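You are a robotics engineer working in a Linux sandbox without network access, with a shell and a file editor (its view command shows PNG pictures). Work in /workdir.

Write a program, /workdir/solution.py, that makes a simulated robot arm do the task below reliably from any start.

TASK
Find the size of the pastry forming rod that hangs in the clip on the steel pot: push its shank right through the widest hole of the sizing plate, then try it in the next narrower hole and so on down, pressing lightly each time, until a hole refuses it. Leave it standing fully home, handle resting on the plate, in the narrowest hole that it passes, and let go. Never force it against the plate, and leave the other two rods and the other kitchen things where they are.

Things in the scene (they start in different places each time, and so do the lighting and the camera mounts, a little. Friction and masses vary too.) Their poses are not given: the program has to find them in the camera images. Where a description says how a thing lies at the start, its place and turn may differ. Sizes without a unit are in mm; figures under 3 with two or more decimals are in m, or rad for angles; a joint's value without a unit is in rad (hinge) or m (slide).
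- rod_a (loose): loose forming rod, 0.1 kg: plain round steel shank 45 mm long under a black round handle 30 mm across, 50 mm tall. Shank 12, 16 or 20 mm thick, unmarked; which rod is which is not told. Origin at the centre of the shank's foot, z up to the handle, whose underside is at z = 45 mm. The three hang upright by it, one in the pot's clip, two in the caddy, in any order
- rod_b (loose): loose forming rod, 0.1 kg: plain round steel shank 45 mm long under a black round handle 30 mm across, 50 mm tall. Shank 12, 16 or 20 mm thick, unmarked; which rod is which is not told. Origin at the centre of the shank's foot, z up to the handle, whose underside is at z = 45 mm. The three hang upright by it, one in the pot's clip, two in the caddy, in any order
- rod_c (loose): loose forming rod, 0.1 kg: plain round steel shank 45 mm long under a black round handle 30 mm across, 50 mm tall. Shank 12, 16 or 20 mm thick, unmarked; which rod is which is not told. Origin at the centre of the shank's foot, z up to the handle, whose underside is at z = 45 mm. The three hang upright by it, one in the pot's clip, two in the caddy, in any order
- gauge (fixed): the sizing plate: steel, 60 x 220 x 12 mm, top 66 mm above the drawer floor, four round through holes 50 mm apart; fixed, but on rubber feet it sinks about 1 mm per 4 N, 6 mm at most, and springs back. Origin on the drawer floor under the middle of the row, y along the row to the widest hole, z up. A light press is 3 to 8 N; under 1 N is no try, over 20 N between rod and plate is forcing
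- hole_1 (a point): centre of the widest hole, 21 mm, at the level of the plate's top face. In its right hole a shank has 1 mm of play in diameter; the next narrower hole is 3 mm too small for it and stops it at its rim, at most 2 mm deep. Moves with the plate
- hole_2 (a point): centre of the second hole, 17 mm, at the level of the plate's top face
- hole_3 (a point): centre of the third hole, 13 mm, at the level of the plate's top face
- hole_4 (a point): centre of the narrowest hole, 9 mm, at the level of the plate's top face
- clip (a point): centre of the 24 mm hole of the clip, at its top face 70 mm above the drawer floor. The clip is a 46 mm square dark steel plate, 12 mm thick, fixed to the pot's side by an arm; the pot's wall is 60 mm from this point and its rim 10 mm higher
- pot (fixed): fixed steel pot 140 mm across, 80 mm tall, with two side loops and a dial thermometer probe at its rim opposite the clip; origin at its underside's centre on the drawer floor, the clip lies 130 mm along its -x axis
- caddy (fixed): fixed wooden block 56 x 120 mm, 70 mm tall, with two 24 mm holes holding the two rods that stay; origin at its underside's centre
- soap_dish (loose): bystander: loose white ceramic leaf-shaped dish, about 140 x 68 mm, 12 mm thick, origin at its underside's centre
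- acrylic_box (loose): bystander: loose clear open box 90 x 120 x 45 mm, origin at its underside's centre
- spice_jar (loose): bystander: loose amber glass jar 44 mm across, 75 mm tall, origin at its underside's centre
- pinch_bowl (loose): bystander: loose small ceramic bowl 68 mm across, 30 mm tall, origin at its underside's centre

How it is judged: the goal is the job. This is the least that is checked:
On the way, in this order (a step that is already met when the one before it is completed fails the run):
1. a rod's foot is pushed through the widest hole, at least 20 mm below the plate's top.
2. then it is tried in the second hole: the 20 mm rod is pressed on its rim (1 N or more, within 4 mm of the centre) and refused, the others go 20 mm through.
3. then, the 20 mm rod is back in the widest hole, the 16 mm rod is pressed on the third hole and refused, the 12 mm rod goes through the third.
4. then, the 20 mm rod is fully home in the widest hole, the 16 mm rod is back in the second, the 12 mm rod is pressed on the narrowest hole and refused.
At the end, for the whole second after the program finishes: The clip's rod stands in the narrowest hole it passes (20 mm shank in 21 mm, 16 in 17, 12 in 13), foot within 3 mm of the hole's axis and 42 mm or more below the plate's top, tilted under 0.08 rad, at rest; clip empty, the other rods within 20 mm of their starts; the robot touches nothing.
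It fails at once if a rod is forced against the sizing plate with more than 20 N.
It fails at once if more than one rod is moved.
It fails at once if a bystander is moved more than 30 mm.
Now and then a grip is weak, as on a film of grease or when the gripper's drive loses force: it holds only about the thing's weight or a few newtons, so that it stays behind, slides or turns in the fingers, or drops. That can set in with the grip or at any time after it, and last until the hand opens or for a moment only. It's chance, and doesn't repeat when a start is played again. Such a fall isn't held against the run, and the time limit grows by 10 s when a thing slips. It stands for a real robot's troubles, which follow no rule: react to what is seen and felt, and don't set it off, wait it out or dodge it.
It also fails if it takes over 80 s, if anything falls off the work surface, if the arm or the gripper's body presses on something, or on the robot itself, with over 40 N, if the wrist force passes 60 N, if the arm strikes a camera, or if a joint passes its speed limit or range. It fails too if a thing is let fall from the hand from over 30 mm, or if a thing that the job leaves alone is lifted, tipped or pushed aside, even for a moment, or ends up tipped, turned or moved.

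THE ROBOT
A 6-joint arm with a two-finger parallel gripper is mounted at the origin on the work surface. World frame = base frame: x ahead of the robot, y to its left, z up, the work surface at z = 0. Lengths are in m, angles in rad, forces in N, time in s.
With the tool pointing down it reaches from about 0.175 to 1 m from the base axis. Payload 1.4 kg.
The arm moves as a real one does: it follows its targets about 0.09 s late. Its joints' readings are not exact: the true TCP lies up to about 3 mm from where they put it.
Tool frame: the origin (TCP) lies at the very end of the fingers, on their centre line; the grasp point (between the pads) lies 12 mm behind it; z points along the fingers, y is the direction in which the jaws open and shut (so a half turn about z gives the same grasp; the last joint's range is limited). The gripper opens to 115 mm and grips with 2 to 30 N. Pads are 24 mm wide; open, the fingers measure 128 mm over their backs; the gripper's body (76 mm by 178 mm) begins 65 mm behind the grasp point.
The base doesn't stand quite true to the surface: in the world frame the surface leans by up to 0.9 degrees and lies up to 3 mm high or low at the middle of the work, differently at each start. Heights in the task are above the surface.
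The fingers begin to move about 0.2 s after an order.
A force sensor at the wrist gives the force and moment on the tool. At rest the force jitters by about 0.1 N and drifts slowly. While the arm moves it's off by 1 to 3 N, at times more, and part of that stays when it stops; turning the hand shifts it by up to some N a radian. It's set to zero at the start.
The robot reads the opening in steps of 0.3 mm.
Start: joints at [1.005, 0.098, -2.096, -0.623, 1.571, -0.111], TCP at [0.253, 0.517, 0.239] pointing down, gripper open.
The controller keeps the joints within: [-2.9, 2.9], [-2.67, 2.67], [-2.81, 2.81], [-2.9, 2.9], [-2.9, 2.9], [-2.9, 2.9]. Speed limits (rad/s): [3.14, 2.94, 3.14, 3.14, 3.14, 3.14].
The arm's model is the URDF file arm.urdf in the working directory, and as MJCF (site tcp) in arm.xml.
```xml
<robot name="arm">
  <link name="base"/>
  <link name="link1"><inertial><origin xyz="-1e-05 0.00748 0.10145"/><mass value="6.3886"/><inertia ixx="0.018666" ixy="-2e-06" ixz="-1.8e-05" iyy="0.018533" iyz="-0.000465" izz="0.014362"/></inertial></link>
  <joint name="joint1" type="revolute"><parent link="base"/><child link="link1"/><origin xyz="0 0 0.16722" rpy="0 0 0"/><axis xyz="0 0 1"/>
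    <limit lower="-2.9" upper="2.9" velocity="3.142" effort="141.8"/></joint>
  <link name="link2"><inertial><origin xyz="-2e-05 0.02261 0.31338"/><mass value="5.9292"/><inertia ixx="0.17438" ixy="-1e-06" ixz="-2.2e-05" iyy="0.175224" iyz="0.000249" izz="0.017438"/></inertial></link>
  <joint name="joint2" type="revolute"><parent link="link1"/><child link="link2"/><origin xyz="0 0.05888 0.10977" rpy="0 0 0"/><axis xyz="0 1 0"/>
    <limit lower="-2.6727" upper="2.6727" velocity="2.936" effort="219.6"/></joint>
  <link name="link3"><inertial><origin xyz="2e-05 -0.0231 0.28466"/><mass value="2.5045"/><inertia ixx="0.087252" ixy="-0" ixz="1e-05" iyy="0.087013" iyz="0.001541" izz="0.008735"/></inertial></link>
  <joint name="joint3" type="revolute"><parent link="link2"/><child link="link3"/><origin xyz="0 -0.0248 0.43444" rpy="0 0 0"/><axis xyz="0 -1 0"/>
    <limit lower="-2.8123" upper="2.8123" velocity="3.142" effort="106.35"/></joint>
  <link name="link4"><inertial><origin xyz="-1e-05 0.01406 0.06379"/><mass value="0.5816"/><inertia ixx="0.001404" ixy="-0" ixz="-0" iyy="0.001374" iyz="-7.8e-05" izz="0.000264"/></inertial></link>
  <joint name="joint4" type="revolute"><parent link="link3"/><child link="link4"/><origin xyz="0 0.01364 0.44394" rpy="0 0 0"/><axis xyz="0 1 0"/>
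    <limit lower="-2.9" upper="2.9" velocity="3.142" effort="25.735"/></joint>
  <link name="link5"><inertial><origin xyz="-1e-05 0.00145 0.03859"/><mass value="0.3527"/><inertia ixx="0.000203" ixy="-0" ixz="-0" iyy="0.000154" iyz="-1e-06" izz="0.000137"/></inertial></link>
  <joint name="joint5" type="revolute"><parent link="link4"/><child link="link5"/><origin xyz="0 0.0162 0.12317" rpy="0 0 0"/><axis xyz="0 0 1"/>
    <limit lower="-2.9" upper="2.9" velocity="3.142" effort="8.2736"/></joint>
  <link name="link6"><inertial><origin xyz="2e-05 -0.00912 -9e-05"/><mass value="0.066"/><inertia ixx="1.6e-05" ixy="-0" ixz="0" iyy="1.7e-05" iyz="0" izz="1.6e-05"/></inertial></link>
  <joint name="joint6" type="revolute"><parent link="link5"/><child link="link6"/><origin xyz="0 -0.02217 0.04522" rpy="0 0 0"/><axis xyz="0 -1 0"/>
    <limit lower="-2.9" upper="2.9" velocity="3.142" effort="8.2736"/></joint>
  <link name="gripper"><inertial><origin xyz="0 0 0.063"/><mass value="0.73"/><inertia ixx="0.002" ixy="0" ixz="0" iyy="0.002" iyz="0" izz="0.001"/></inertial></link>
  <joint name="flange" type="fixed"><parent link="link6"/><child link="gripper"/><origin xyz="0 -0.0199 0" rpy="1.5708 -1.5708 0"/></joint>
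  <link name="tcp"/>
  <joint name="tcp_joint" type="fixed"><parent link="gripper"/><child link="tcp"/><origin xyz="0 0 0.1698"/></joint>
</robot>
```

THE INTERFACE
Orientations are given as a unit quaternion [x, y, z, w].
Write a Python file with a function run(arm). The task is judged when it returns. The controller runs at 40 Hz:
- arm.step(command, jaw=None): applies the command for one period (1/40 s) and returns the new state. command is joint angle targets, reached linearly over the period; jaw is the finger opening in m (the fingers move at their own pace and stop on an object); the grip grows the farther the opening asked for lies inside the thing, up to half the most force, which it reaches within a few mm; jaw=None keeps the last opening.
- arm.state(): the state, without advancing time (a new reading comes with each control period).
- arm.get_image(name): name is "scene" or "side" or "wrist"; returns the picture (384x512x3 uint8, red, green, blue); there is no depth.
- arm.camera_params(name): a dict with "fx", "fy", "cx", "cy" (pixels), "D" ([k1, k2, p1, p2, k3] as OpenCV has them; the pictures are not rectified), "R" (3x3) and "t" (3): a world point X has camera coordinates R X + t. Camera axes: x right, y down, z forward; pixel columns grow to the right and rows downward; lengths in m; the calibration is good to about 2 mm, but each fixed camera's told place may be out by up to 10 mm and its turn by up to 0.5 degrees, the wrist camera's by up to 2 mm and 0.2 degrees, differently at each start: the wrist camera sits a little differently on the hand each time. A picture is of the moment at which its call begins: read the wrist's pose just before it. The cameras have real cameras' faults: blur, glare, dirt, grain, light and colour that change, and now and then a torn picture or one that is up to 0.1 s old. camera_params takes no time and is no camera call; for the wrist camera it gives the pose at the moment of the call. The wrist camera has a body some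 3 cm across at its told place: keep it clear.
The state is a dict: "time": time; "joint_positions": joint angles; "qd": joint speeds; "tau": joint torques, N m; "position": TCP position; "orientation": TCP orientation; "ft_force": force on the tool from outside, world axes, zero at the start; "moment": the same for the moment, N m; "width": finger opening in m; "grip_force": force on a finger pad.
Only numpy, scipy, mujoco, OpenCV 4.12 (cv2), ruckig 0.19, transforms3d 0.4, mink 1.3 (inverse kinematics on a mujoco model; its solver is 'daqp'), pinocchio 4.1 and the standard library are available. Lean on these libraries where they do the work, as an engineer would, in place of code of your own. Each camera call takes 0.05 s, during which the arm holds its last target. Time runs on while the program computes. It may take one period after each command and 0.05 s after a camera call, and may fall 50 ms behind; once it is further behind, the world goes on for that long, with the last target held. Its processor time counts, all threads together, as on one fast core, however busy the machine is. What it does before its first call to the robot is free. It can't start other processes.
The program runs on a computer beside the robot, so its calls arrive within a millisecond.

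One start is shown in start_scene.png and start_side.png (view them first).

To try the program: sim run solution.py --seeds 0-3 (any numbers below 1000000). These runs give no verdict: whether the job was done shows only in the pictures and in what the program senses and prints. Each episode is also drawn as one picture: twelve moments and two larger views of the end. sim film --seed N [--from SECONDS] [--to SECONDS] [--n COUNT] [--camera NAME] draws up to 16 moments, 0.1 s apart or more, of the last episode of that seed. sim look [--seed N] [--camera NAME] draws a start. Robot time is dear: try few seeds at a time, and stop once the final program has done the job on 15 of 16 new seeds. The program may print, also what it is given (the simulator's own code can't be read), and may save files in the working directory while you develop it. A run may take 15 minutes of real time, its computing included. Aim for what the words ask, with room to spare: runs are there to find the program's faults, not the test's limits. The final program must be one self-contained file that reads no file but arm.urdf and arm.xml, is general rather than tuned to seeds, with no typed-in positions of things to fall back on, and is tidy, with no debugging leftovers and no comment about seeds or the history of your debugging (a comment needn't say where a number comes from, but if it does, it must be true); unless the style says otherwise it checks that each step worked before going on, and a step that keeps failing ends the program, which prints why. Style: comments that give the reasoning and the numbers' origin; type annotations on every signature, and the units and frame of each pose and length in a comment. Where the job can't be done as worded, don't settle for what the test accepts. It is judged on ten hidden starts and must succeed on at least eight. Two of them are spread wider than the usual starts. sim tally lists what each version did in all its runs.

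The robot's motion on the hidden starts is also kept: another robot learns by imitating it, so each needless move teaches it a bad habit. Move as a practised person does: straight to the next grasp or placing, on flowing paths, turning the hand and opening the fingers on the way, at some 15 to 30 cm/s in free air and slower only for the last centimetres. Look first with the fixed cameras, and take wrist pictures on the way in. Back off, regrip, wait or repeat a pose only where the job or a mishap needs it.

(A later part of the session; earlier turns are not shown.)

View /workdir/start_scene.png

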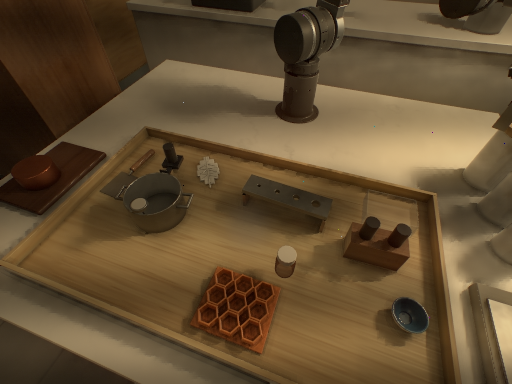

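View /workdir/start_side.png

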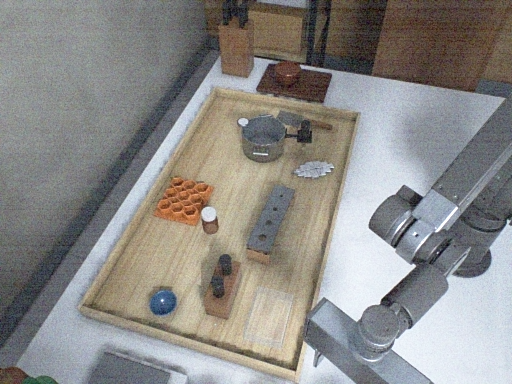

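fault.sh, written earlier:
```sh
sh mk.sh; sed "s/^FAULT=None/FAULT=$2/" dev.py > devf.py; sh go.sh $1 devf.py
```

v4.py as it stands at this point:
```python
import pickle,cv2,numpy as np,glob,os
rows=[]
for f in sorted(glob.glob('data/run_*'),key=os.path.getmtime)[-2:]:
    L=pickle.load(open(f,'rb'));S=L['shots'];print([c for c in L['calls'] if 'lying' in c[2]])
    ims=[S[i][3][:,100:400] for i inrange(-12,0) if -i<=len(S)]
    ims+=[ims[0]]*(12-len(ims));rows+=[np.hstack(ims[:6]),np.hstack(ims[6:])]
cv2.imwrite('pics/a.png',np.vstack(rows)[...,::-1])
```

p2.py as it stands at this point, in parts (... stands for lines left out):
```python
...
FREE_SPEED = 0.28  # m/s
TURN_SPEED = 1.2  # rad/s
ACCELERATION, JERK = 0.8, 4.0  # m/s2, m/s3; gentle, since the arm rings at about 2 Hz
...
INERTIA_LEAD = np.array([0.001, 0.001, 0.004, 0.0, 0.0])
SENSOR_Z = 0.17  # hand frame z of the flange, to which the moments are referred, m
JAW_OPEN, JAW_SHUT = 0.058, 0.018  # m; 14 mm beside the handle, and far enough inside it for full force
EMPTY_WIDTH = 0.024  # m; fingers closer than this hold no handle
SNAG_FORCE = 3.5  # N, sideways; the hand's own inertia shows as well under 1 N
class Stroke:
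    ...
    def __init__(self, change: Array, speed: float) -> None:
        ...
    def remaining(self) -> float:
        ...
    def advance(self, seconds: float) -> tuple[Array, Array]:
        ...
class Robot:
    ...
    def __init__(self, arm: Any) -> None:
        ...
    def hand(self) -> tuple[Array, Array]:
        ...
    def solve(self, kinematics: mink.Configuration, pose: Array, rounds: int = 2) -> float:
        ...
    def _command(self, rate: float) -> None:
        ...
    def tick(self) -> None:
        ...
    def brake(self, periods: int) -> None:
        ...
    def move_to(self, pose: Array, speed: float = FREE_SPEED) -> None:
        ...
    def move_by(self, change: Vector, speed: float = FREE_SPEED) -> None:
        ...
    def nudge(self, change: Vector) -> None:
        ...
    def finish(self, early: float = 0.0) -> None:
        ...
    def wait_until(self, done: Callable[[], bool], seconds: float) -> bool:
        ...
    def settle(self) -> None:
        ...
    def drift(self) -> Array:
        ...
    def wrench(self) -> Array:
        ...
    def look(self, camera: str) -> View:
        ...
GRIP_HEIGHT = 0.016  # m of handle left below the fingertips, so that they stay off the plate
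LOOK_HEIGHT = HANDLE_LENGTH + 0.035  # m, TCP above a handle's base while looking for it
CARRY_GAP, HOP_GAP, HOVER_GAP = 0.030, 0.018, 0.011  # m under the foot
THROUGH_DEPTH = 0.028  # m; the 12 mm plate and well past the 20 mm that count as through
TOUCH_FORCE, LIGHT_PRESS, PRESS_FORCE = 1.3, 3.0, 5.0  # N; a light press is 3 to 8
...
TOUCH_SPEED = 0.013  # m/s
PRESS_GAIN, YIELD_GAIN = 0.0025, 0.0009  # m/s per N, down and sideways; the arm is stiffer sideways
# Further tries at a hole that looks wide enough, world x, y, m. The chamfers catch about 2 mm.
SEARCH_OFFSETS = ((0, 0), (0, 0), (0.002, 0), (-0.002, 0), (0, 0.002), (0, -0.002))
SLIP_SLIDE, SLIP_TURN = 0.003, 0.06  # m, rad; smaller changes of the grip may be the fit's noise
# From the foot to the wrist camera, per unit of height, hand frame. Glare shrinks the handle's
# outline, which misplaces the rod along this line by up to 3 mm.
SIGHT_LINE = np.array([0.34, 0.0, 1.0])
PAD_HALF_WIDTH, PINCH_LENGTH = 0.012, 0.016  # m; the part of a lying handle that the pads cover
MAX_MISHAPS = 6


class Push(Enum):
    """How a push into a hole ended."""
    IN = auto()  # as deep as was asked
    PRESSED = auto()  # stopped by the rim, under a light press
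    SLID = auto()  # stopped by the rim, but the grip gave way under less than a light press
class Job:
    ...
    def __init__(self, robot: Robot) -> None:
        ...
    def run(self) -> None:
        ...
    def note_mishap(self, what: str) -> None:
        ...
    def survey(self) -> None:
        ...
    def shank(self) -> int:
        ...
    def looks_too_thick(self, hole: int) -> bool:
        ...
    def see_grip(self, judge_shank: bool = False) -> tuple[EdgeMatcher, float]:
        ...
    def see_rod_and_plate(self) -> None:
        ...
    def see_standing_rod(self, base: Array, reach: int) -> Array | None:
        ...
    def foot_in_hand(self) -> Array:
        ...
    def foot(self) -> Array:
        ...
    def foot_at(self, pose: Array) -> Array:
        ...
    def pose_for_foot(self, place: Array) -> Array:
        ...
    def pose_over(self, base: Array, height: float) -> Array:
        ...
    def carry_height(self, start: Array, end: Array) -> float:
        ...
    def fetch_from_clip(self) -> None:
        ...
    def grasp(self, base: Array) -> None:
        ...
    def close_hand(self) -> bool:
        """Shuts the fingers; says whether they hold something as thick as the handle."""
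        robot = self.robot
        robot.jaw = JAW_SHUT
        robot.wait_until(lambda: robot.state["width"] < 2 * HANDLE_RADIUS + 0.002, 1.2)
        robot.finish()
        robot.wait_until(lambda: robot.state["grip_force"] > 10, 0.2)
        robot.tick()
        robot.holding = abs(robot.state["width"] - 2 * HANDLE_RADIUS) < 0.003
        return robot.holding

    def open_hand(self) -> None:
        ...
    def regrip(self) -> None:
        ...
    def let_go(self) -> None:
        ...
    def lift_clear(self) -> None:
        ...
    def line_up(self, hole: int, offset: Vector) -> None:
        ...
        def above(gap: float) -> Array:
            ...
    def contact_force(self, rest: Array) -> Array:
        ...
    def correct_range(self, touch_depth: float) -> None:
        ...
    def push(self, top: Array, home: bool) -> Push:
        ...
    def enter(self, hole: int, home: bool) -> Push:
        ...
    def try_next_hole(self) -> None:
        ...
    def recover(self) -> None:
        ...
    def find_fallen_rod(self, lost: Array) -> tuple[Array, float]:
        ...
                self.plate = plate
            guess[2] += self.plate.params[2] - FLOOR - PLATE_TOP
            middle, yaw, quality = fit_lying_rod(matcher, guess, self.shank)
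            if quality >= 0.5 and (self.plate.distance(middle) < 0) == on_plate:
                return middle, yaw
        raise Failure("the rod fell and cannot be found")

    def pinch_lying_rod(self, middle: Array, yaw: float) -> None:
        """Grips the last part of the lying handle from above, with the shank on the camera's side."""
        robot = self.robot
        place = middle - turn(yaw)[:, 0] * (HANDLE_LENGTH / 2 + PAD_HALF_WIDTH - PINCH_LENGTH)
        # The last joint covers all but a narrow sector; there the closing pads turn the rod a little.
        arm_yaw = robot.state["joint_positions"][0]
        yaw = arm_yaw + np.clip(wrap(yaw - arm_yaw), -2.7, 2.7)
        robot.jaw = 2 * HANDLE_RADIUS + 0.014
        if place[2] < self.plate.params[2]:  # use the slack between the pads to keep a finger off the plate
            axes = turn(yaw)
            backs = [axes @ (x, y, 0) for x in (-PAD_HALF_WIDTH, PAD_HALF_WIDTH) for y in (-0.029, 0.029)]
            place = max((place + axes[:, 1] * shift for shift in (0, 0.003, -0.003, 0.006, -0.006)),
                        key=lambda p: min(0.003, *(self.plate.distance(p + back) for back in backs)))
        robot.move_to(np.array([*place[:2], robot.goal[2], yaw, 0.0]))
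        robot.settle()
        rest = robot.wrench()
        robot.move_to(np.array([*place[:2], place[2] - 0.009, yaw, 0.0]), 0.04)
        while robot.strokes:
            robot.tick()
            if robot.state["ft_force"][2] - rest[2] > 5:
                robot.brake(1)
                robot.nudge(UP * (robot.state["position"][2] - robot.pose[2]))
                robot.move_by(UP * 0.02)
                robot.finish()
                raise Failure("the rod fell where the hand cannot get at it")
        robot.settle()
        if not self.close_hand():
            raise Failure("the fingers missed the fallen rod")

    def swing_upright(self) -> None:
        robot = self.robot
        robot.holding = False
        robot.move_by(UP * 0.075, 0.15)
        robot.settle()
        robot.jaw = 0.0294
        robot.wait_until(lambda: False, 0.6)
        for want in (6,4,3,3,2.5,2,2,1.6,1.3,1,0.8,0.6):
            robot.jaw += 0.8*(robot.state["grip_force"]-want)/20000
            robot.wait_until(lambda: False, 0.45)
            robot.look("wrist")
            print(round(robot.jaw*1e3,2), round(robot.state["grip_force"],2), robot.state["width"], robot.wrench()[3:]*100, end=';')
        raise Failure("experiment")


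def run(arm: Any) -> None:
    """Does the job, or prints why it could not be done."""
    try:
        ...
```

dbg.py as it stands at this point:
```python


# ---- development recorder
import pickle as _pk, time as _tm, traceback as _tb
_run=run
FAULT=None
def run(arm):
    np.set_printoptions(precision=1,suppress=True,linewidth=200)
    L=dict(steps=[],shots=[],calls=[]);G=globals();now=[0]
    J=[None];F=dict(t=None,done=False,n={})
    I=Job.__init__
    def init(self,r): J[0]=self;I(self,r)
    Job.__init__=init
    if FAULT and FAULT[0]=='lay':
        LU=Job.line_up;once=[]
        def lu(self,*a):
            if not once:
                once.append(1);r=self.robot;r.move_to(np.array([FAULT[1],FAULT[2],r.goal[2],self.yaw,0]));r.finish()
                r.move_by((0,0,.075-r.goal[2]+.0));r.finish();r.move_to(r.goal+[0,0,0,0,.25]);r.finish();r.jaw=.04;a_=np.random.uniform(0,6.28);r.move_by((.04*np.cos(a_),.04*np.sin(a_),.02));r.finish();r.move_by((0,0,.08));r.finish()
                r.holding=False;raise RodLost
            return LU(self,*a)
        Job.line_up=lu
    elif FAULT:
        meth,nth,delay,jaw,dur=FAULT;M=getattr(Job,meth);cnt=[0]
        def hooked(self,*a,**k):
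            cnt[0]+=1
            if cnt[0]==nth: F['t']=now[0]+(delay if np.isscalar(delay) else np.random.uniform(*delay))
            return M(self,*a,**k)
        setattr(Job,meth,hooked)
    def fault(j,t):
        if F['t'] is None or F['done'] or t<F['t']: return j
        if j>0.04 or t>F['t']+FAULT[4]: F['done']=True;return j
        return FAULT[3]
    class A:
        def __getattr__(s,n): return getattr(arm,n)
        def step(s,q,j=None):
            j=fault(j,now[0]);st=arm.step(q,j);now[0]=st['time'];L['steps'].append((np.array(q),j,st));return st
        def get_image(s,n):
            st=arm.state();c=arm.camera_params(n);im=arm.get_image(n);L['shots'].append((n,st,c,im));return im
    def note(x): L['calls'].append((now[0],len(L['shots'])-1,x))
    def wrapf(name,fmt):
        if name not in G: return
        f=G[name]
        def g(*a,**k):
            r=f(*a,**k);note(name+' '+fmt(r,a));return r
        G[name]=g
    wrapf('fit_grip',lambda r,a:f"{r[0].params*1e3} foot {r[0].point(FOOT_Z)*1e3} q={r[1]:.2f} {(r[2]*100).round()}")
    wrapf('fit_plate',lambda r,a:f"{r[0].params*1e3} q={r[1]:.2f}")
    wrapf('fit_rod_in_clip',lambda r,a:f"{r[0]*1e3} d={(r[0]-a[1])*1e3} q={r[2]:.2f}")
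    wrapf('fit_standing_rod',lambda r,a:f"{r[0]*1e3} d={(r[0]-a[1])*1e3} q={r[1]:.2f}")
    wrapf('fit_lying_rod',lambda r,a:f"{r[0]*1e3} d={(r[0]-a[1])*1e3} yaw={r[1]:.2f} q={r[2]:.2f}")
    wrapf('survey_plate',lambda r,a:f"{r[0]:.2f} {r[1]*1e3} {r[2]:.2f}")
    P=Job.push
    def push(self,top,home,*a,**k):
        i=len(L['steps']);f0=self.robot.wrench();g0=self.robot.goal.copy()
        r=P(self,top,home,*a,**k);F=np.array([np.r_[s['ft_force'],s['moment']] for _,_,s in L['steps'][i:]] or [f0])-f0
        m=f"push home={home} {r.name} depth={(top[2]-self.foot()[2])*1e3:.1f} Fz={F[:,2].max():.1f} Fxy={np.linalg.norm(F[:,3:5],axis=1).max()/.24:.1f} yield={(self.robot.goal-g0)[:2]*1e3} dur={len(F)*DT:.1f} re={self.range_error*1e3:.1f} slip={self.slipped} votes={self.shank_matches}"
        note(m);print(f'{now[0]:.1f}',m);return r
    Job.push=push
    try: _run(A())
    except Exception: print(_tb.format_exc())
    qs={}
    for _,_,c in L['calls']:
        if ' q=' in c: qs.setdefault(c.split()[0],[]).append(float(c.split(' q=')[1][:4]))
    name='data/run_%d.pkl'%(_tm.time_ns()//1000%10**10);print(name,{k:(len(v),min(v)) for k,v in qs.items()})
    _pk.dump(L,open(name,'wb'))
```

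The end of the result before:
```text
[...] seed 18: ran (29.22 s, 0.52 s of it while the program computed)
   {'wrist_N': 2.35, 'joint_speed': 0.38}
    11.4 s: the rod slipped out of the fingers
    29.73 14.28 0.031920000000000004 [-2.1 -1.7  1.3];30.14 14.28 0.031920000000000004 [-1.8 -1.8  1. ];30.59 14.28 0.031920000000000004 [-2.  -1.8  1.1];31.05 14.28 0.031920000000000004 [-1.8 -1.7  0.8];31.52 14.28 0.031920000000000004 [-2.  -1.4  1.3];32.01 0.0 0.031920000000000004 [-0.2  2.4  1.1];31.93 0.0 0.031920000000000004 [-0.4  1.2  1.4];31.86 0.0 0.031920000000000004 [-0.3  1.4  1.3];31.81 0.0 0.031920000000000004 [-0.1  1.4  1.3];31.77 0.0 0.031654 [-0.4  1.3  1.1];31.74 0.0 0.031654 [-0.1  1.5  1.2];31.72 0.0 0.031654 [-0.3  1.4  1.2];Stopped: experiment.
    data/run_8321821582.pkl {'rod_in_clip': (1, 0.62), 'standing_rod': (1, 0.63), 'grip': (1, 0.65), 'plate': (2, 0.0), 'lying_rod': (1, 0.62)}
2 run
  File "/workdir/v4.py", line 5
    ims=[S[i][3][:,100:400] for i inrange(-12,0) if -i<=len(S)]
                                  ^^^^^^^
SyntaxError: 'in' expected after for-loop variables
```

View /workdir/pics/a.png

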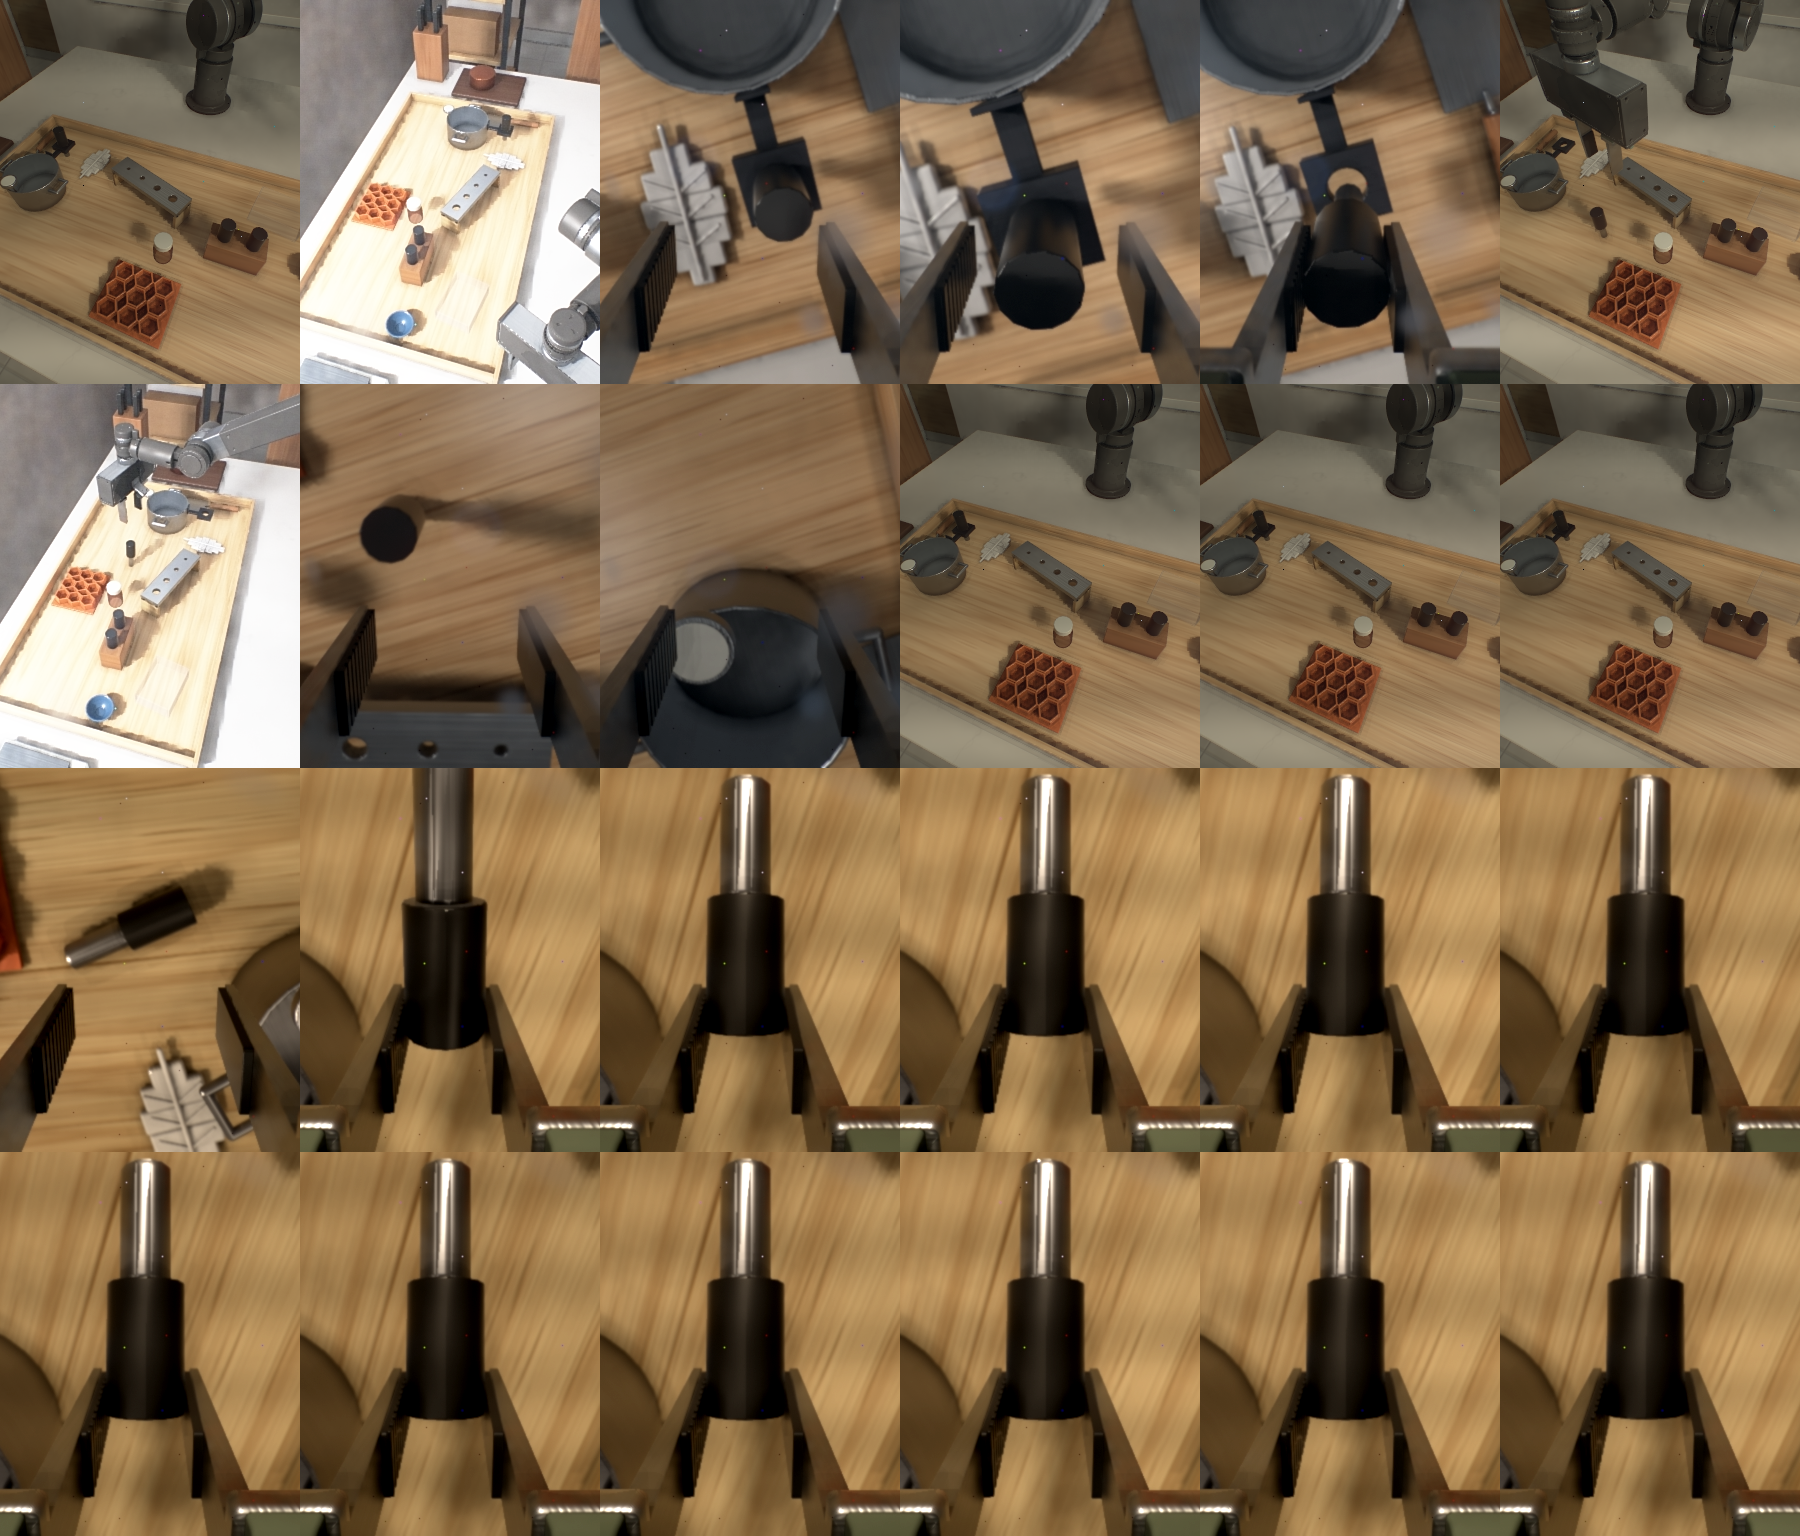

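```bash
cd /workdir; sed -i 's/inrange(-12,0)/in (-13,-12,-10,-9,-8,-7,-6,-5,-4,-3,-2,-1)/' v4.py; python3 v4.py; python3 - <<'E'
import pickle
for f in (8322859048,8321821582):
    L=pickle.load(open(f'/workdir/data/run_{f}.pkl','rb'));last=None
    for q,j,s in L['steps']:
        k=(round(j,4),s['width'],round(s['grip_force'],1))
        if s['time']>16 and k!=last and s['time']<23.5: print(round(s['time'],2),k,s['position'][2].round(4),q[5].round(2),end='; ')
        last=k
    print()
E
```

View /workdir/pics/a.png

```text
[(13.3333, 7, 'fit_lying_rod [ 732.8 -123.9   18.8] d=[-5.   3.3 -1.2] yaw=2.68 q=0.62')]
[(12.9333, 7, 'fit_lying_rod [ 725.2 -124.4   17.4] d=[-8.7 -8.5 -2.6] yaw=2.78 q=0.80')]
19.55 (0.018, 0.043890000000000005, 0.0) 0.0086 -2.71; 19.75 (0.018, 0.042826, 0.0) 0.0081 -2.71; 19.77 (0.018, 0.040432, 0.0) 0.0081 -2.71; 19.8 (0.018, 0.037506000000000005, 0.0) 0.0081 -2.71; 19.82 (0.018, 0.034314000000000004, 1.2) 0.0081 -2.71; 19.85 (0.018, 0.032984, 14.0) 0.0081 -2.71; 21.73 (0.0294, 0.032984, 14.0) 0.0833 -2.71; 22.32 (0.0297, 0.032984, 14.0) 0.0833 -2.71; 22.82 (0.0301, 0.032984, 14.0) 0.0833 -2.71; 23.32 (0.0306, 0.032984, 14.0) 0.0833 -2.71; 
20.04 (0.018, 0.043890000000000005, 0.0) 0.0101 -2.7; 20.12 (0.018, 0.043890000000000005, 0.8) 0.0096 -2.7; 20.14 (0.018, 0.043890000000000005, 1.0) 0.0096 -2.7; 20.17 (0.018, 0.043890000000000005, 0.8) 0.0096 -2.7; 20.19 (0.018, 0.043890000000000005, 0.9) 0.0096 -2.7; 20.24 (0.018, 0.042826, 0.1) 0.0096 -2.7; 20.27 (0.018, 0.040432, 0.1) 0.0096 -2.7; 20.29 (0.018, 0.037506000000000005, 0.0) 0.0096 -2.7; 20.32 (0.018, 0.034048, 0.3) 0.0096 -2.7; 20.34 (0.018, 0.031920000000000004, 14.3) 0.0096 -2.7; 21.34 (0.0294, 0.031920000000000004, 14.3) 0.0846 -2.7; 21.94 (0.0297, 0.031920000000000004, 14.3) 0.0848 -2.7; 22.44 (0.0301, 0.031920000000000004, 14.3) 0.0847 -2.7; 22.94 (0.0306, 0.031920000000000004, 14.3) 0.0847 -2.7; 23.44 (0.031, 0.031920000000000004, 14.3) 0.0847 -2.7;
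```

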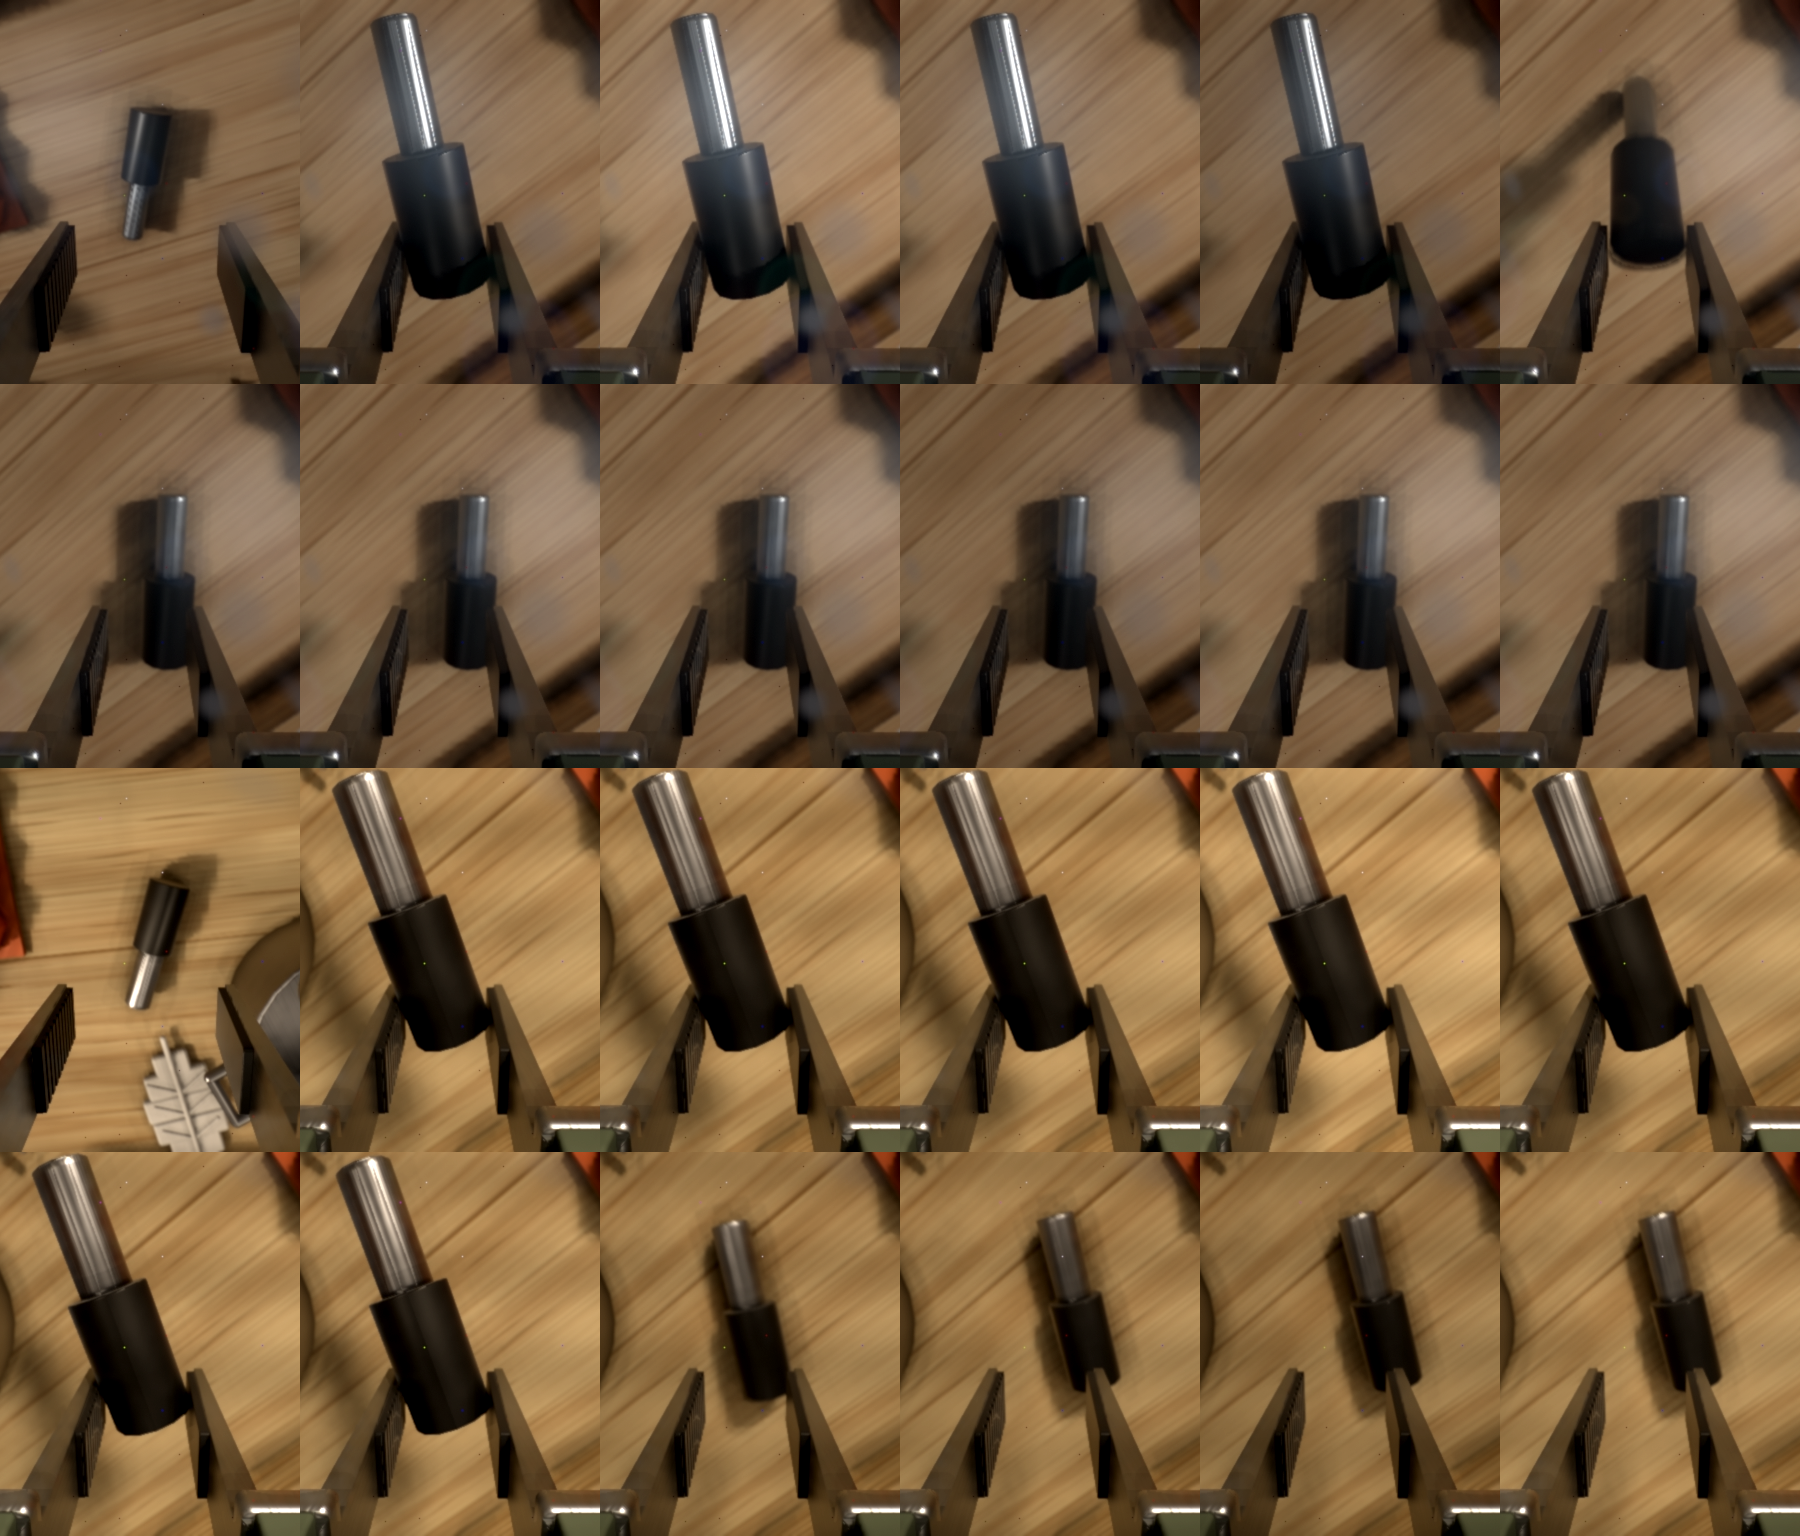

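```bash
cd /workdir; python3 - <<'E'
s=open('p2.py').read()
a=s.index("    def pinch_lying_rod");b=s.index("    def swing_upright")
s=s[:a]+'''    def pinch_lying_rod(self, middle: Array, yaw: float) -> None:
        """Grips the last part of the lying handle from above, with the shank on the camera's side."""
        robot = self.robot
        arm_yaw = robot.state["joint_positions"][0]
        yaw = arm_yaw + wrap(yaw - arm_yaw)
        beyond = abs(yaw - arm_yaw) - MAX_WRIST_TURN
        if beyond > 0:  # the foot points at the base, where the last joint cannot follow: turn the rod first
            way = np.sign(yaw - arm_yaw)
            self.grip_from_above(middle, yaw - way * np.pi)
            robot.move_to(robot.goal + (0, 0, 0.001, -way * (beyond + 0.05), 0))
            robot.settle()
            self.open_hand()
            robot.move_by(UP * (FLOOR + 0.145 - robot.goal[2]))
            robot.finish(early=0.3)
            yaw -= way * (beyond + 0.05)
        self.grip_from_above(middle - turn(yaw)[:, 0] * (HANDLE_LENGTH / 2 + PAD_HALF_WIDTH - PINCH_LENGTH), yaw)

    def grip_from_above(self, place: Array, yaw: float) -> None:
        """Closes the fingers on a lying handle at a place on its axis, feeling for things in the way."""
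        robot = self.robot
        robot.jaw = 2 * HANDLE_RADIUS + 0.014
        if place[2] < self.plate.params[2]:  # use the slack between the pads to keep a finger off the plate
            axes = turn(yaw)
            backs = [axes @ (x, y, 0) for x in (-PAD_HALF_WIDTH, PAD_HALF_WIDTH) for y in (-0.029, 0.029)]
            place = max((place + axes[:, 1] * shift for shift in (0, 0.003, -0.003, 0.006, -0.006)),
                        key=lambda p: min(0.003, *(self.plate.distance(p + back) for back in backs)))
        robot.move_to(np.array([*place[:2], robot.goal[2], yaw, 0.0]))
        robot.settle()
        rest = robot.wrench()
        robot.move_to(np.array([*place[:2], place[2] - 0.009, yaw, 0.0]), 0.04)
        while robot.strokes:
            robot.tick()
            if robot.state["ft_force"][2] - rest[2] > 4:
                robot.brake(1)
                robot.nudge(UP * (robot.state["position"][2] + 0.002 - robot.pose[2]))
        robot.settle()
        if robot.pose[2] > place[2] - 0.002:
            raise Failure("the rod fell where the hand cannot get at it")
        if not self.close_hand():
            raise Failure("the fingers missed the fallen rod")

'''+s[b:]
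s=s.replace("MAX_MISHAPS = 6","MAX_WRIST_TURN = 2.75  # rad; the last joint's range is 2.9\nMAX_MISHAPS = 6")
s=s.replace("2 * HANDLE_RADIUS) < 0.003","2 * HANDLE_RADIUS) < 0.0015")
open('p2.py','w').write(s)
E
sed -i 's/r.move_to(r.goal+\[0,0,0,0,.25\])/r.move_to(r.goal+[0,0,0,FAULT[3],.25])/' dbg.py
sh fault.sh 17,18 "('lay',0.68,-0.03,-1.3)"; python3 v4.py
```

View /workdir/pics/a.png

```text
seed 17: ran (30.06 s, 0.36 s of it while the program computed)
   {'wrist_N': 1.54, 'joint_speed': 0.39}
    12.2 s: the rod slipped out of the fingers
    29.59 6.8 0.029792000000000003 [-3.8 -1.  -0.3];29.7 4.63 0.029792000000000003 [-3.5 -0.4  0.2];29.76 3.46 0.029792000000000003 [-3.4 -1.1 -0.2];29.78 3.32 0.029792000000000003 [-3.7 -0.9 -0.3];29.81 2.69 0.029792000000000003 [-3.  -0.6 -0.3];29.84 2.32 0.029792000000000003 [-3.2 -0.8  0.2];29.85 2.08 0.029792000000000003 [-1.9 -0.5 -0. ];29.87 1.74 0.029792000000000003 [-2.5 -0.4  0.2];29.89 1.34 0.029792000000000003 [-2.2 -0.7 -0.2];29.9 1.12 0.030058 [-1.1 -0.2 -0.3];29.92 0.93 0.030058 [-1.  -0.2 -0.1];29.93 0.74 0.030058 [-1. -0.  0.];Stopped: experiment.
    data/run_8431010553.pkl {'rod_in_clip': (1, 0.6), 'standing_rod': (1, 0.86), 'grip': (1, 0.69), 'plate': (2, 0.0), 'lying_rod': (1, 0.71)}
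seed 18: ran (30.5 s, 0.47 s of it while the program computed)
   {'wrist_N': 1.59, 'joint_speed': 0.39}
    12.4 s: the rod slipped out of the fingers
    29.64 7.56 0.029792000000000003 [-3.2 -0.   0.9];29.78 3.61 0.029792000000000003 [-5.8 -0.1  1.3];29.81 3.07 0.029792000000000003 [-1.4 -0.1  1. ];29.81 3.01 0.029792000000000003 [-1.6 -0.1  0.9];29.83 2.61 0.029792000000000003 [-1.4  0.2  0.9];29.85 2.15 0.029792000000000003 [-1.5 -0.   0.9];29.86 2.04 0.029792000000000003 [-1.4  0.2  0.8];29.88 1.72 0.029792000000000003 [-1.9 -0.3  1. ];29.89 1.43 0.030058 [-1.5  0.3  0.9];29.91 1.08 0.030058 [-1.4  0.2  1.2];29.92 0.9 0.030058 [-0.6  0.2  0.9];29.93 0.72 0.030058 [-0.8 -0.2  1. ];Stopped: experiment.
    data/run_8430501690.pkl {'rod_in_clip': (1, 0.61), 'standing_rod': (1, 0.66), 'grip': (1, 0.68), 'plate': (2, 0.2), 'lying_rod': (1, 0.77)}
2 run
[(15.2333, 7, 'fit_lying_rod [ 692.7 -117.2   19.7] d=[-4.5 -4.3 -0.3] yaw=1.69 q=0.77')]
[(14.9583, 7, 'fit_lying_rod [ 688.5 -111.7   17.3] d=[-10.6  -3.3  -2.7] yaw=1.68 q=0.71')]
```

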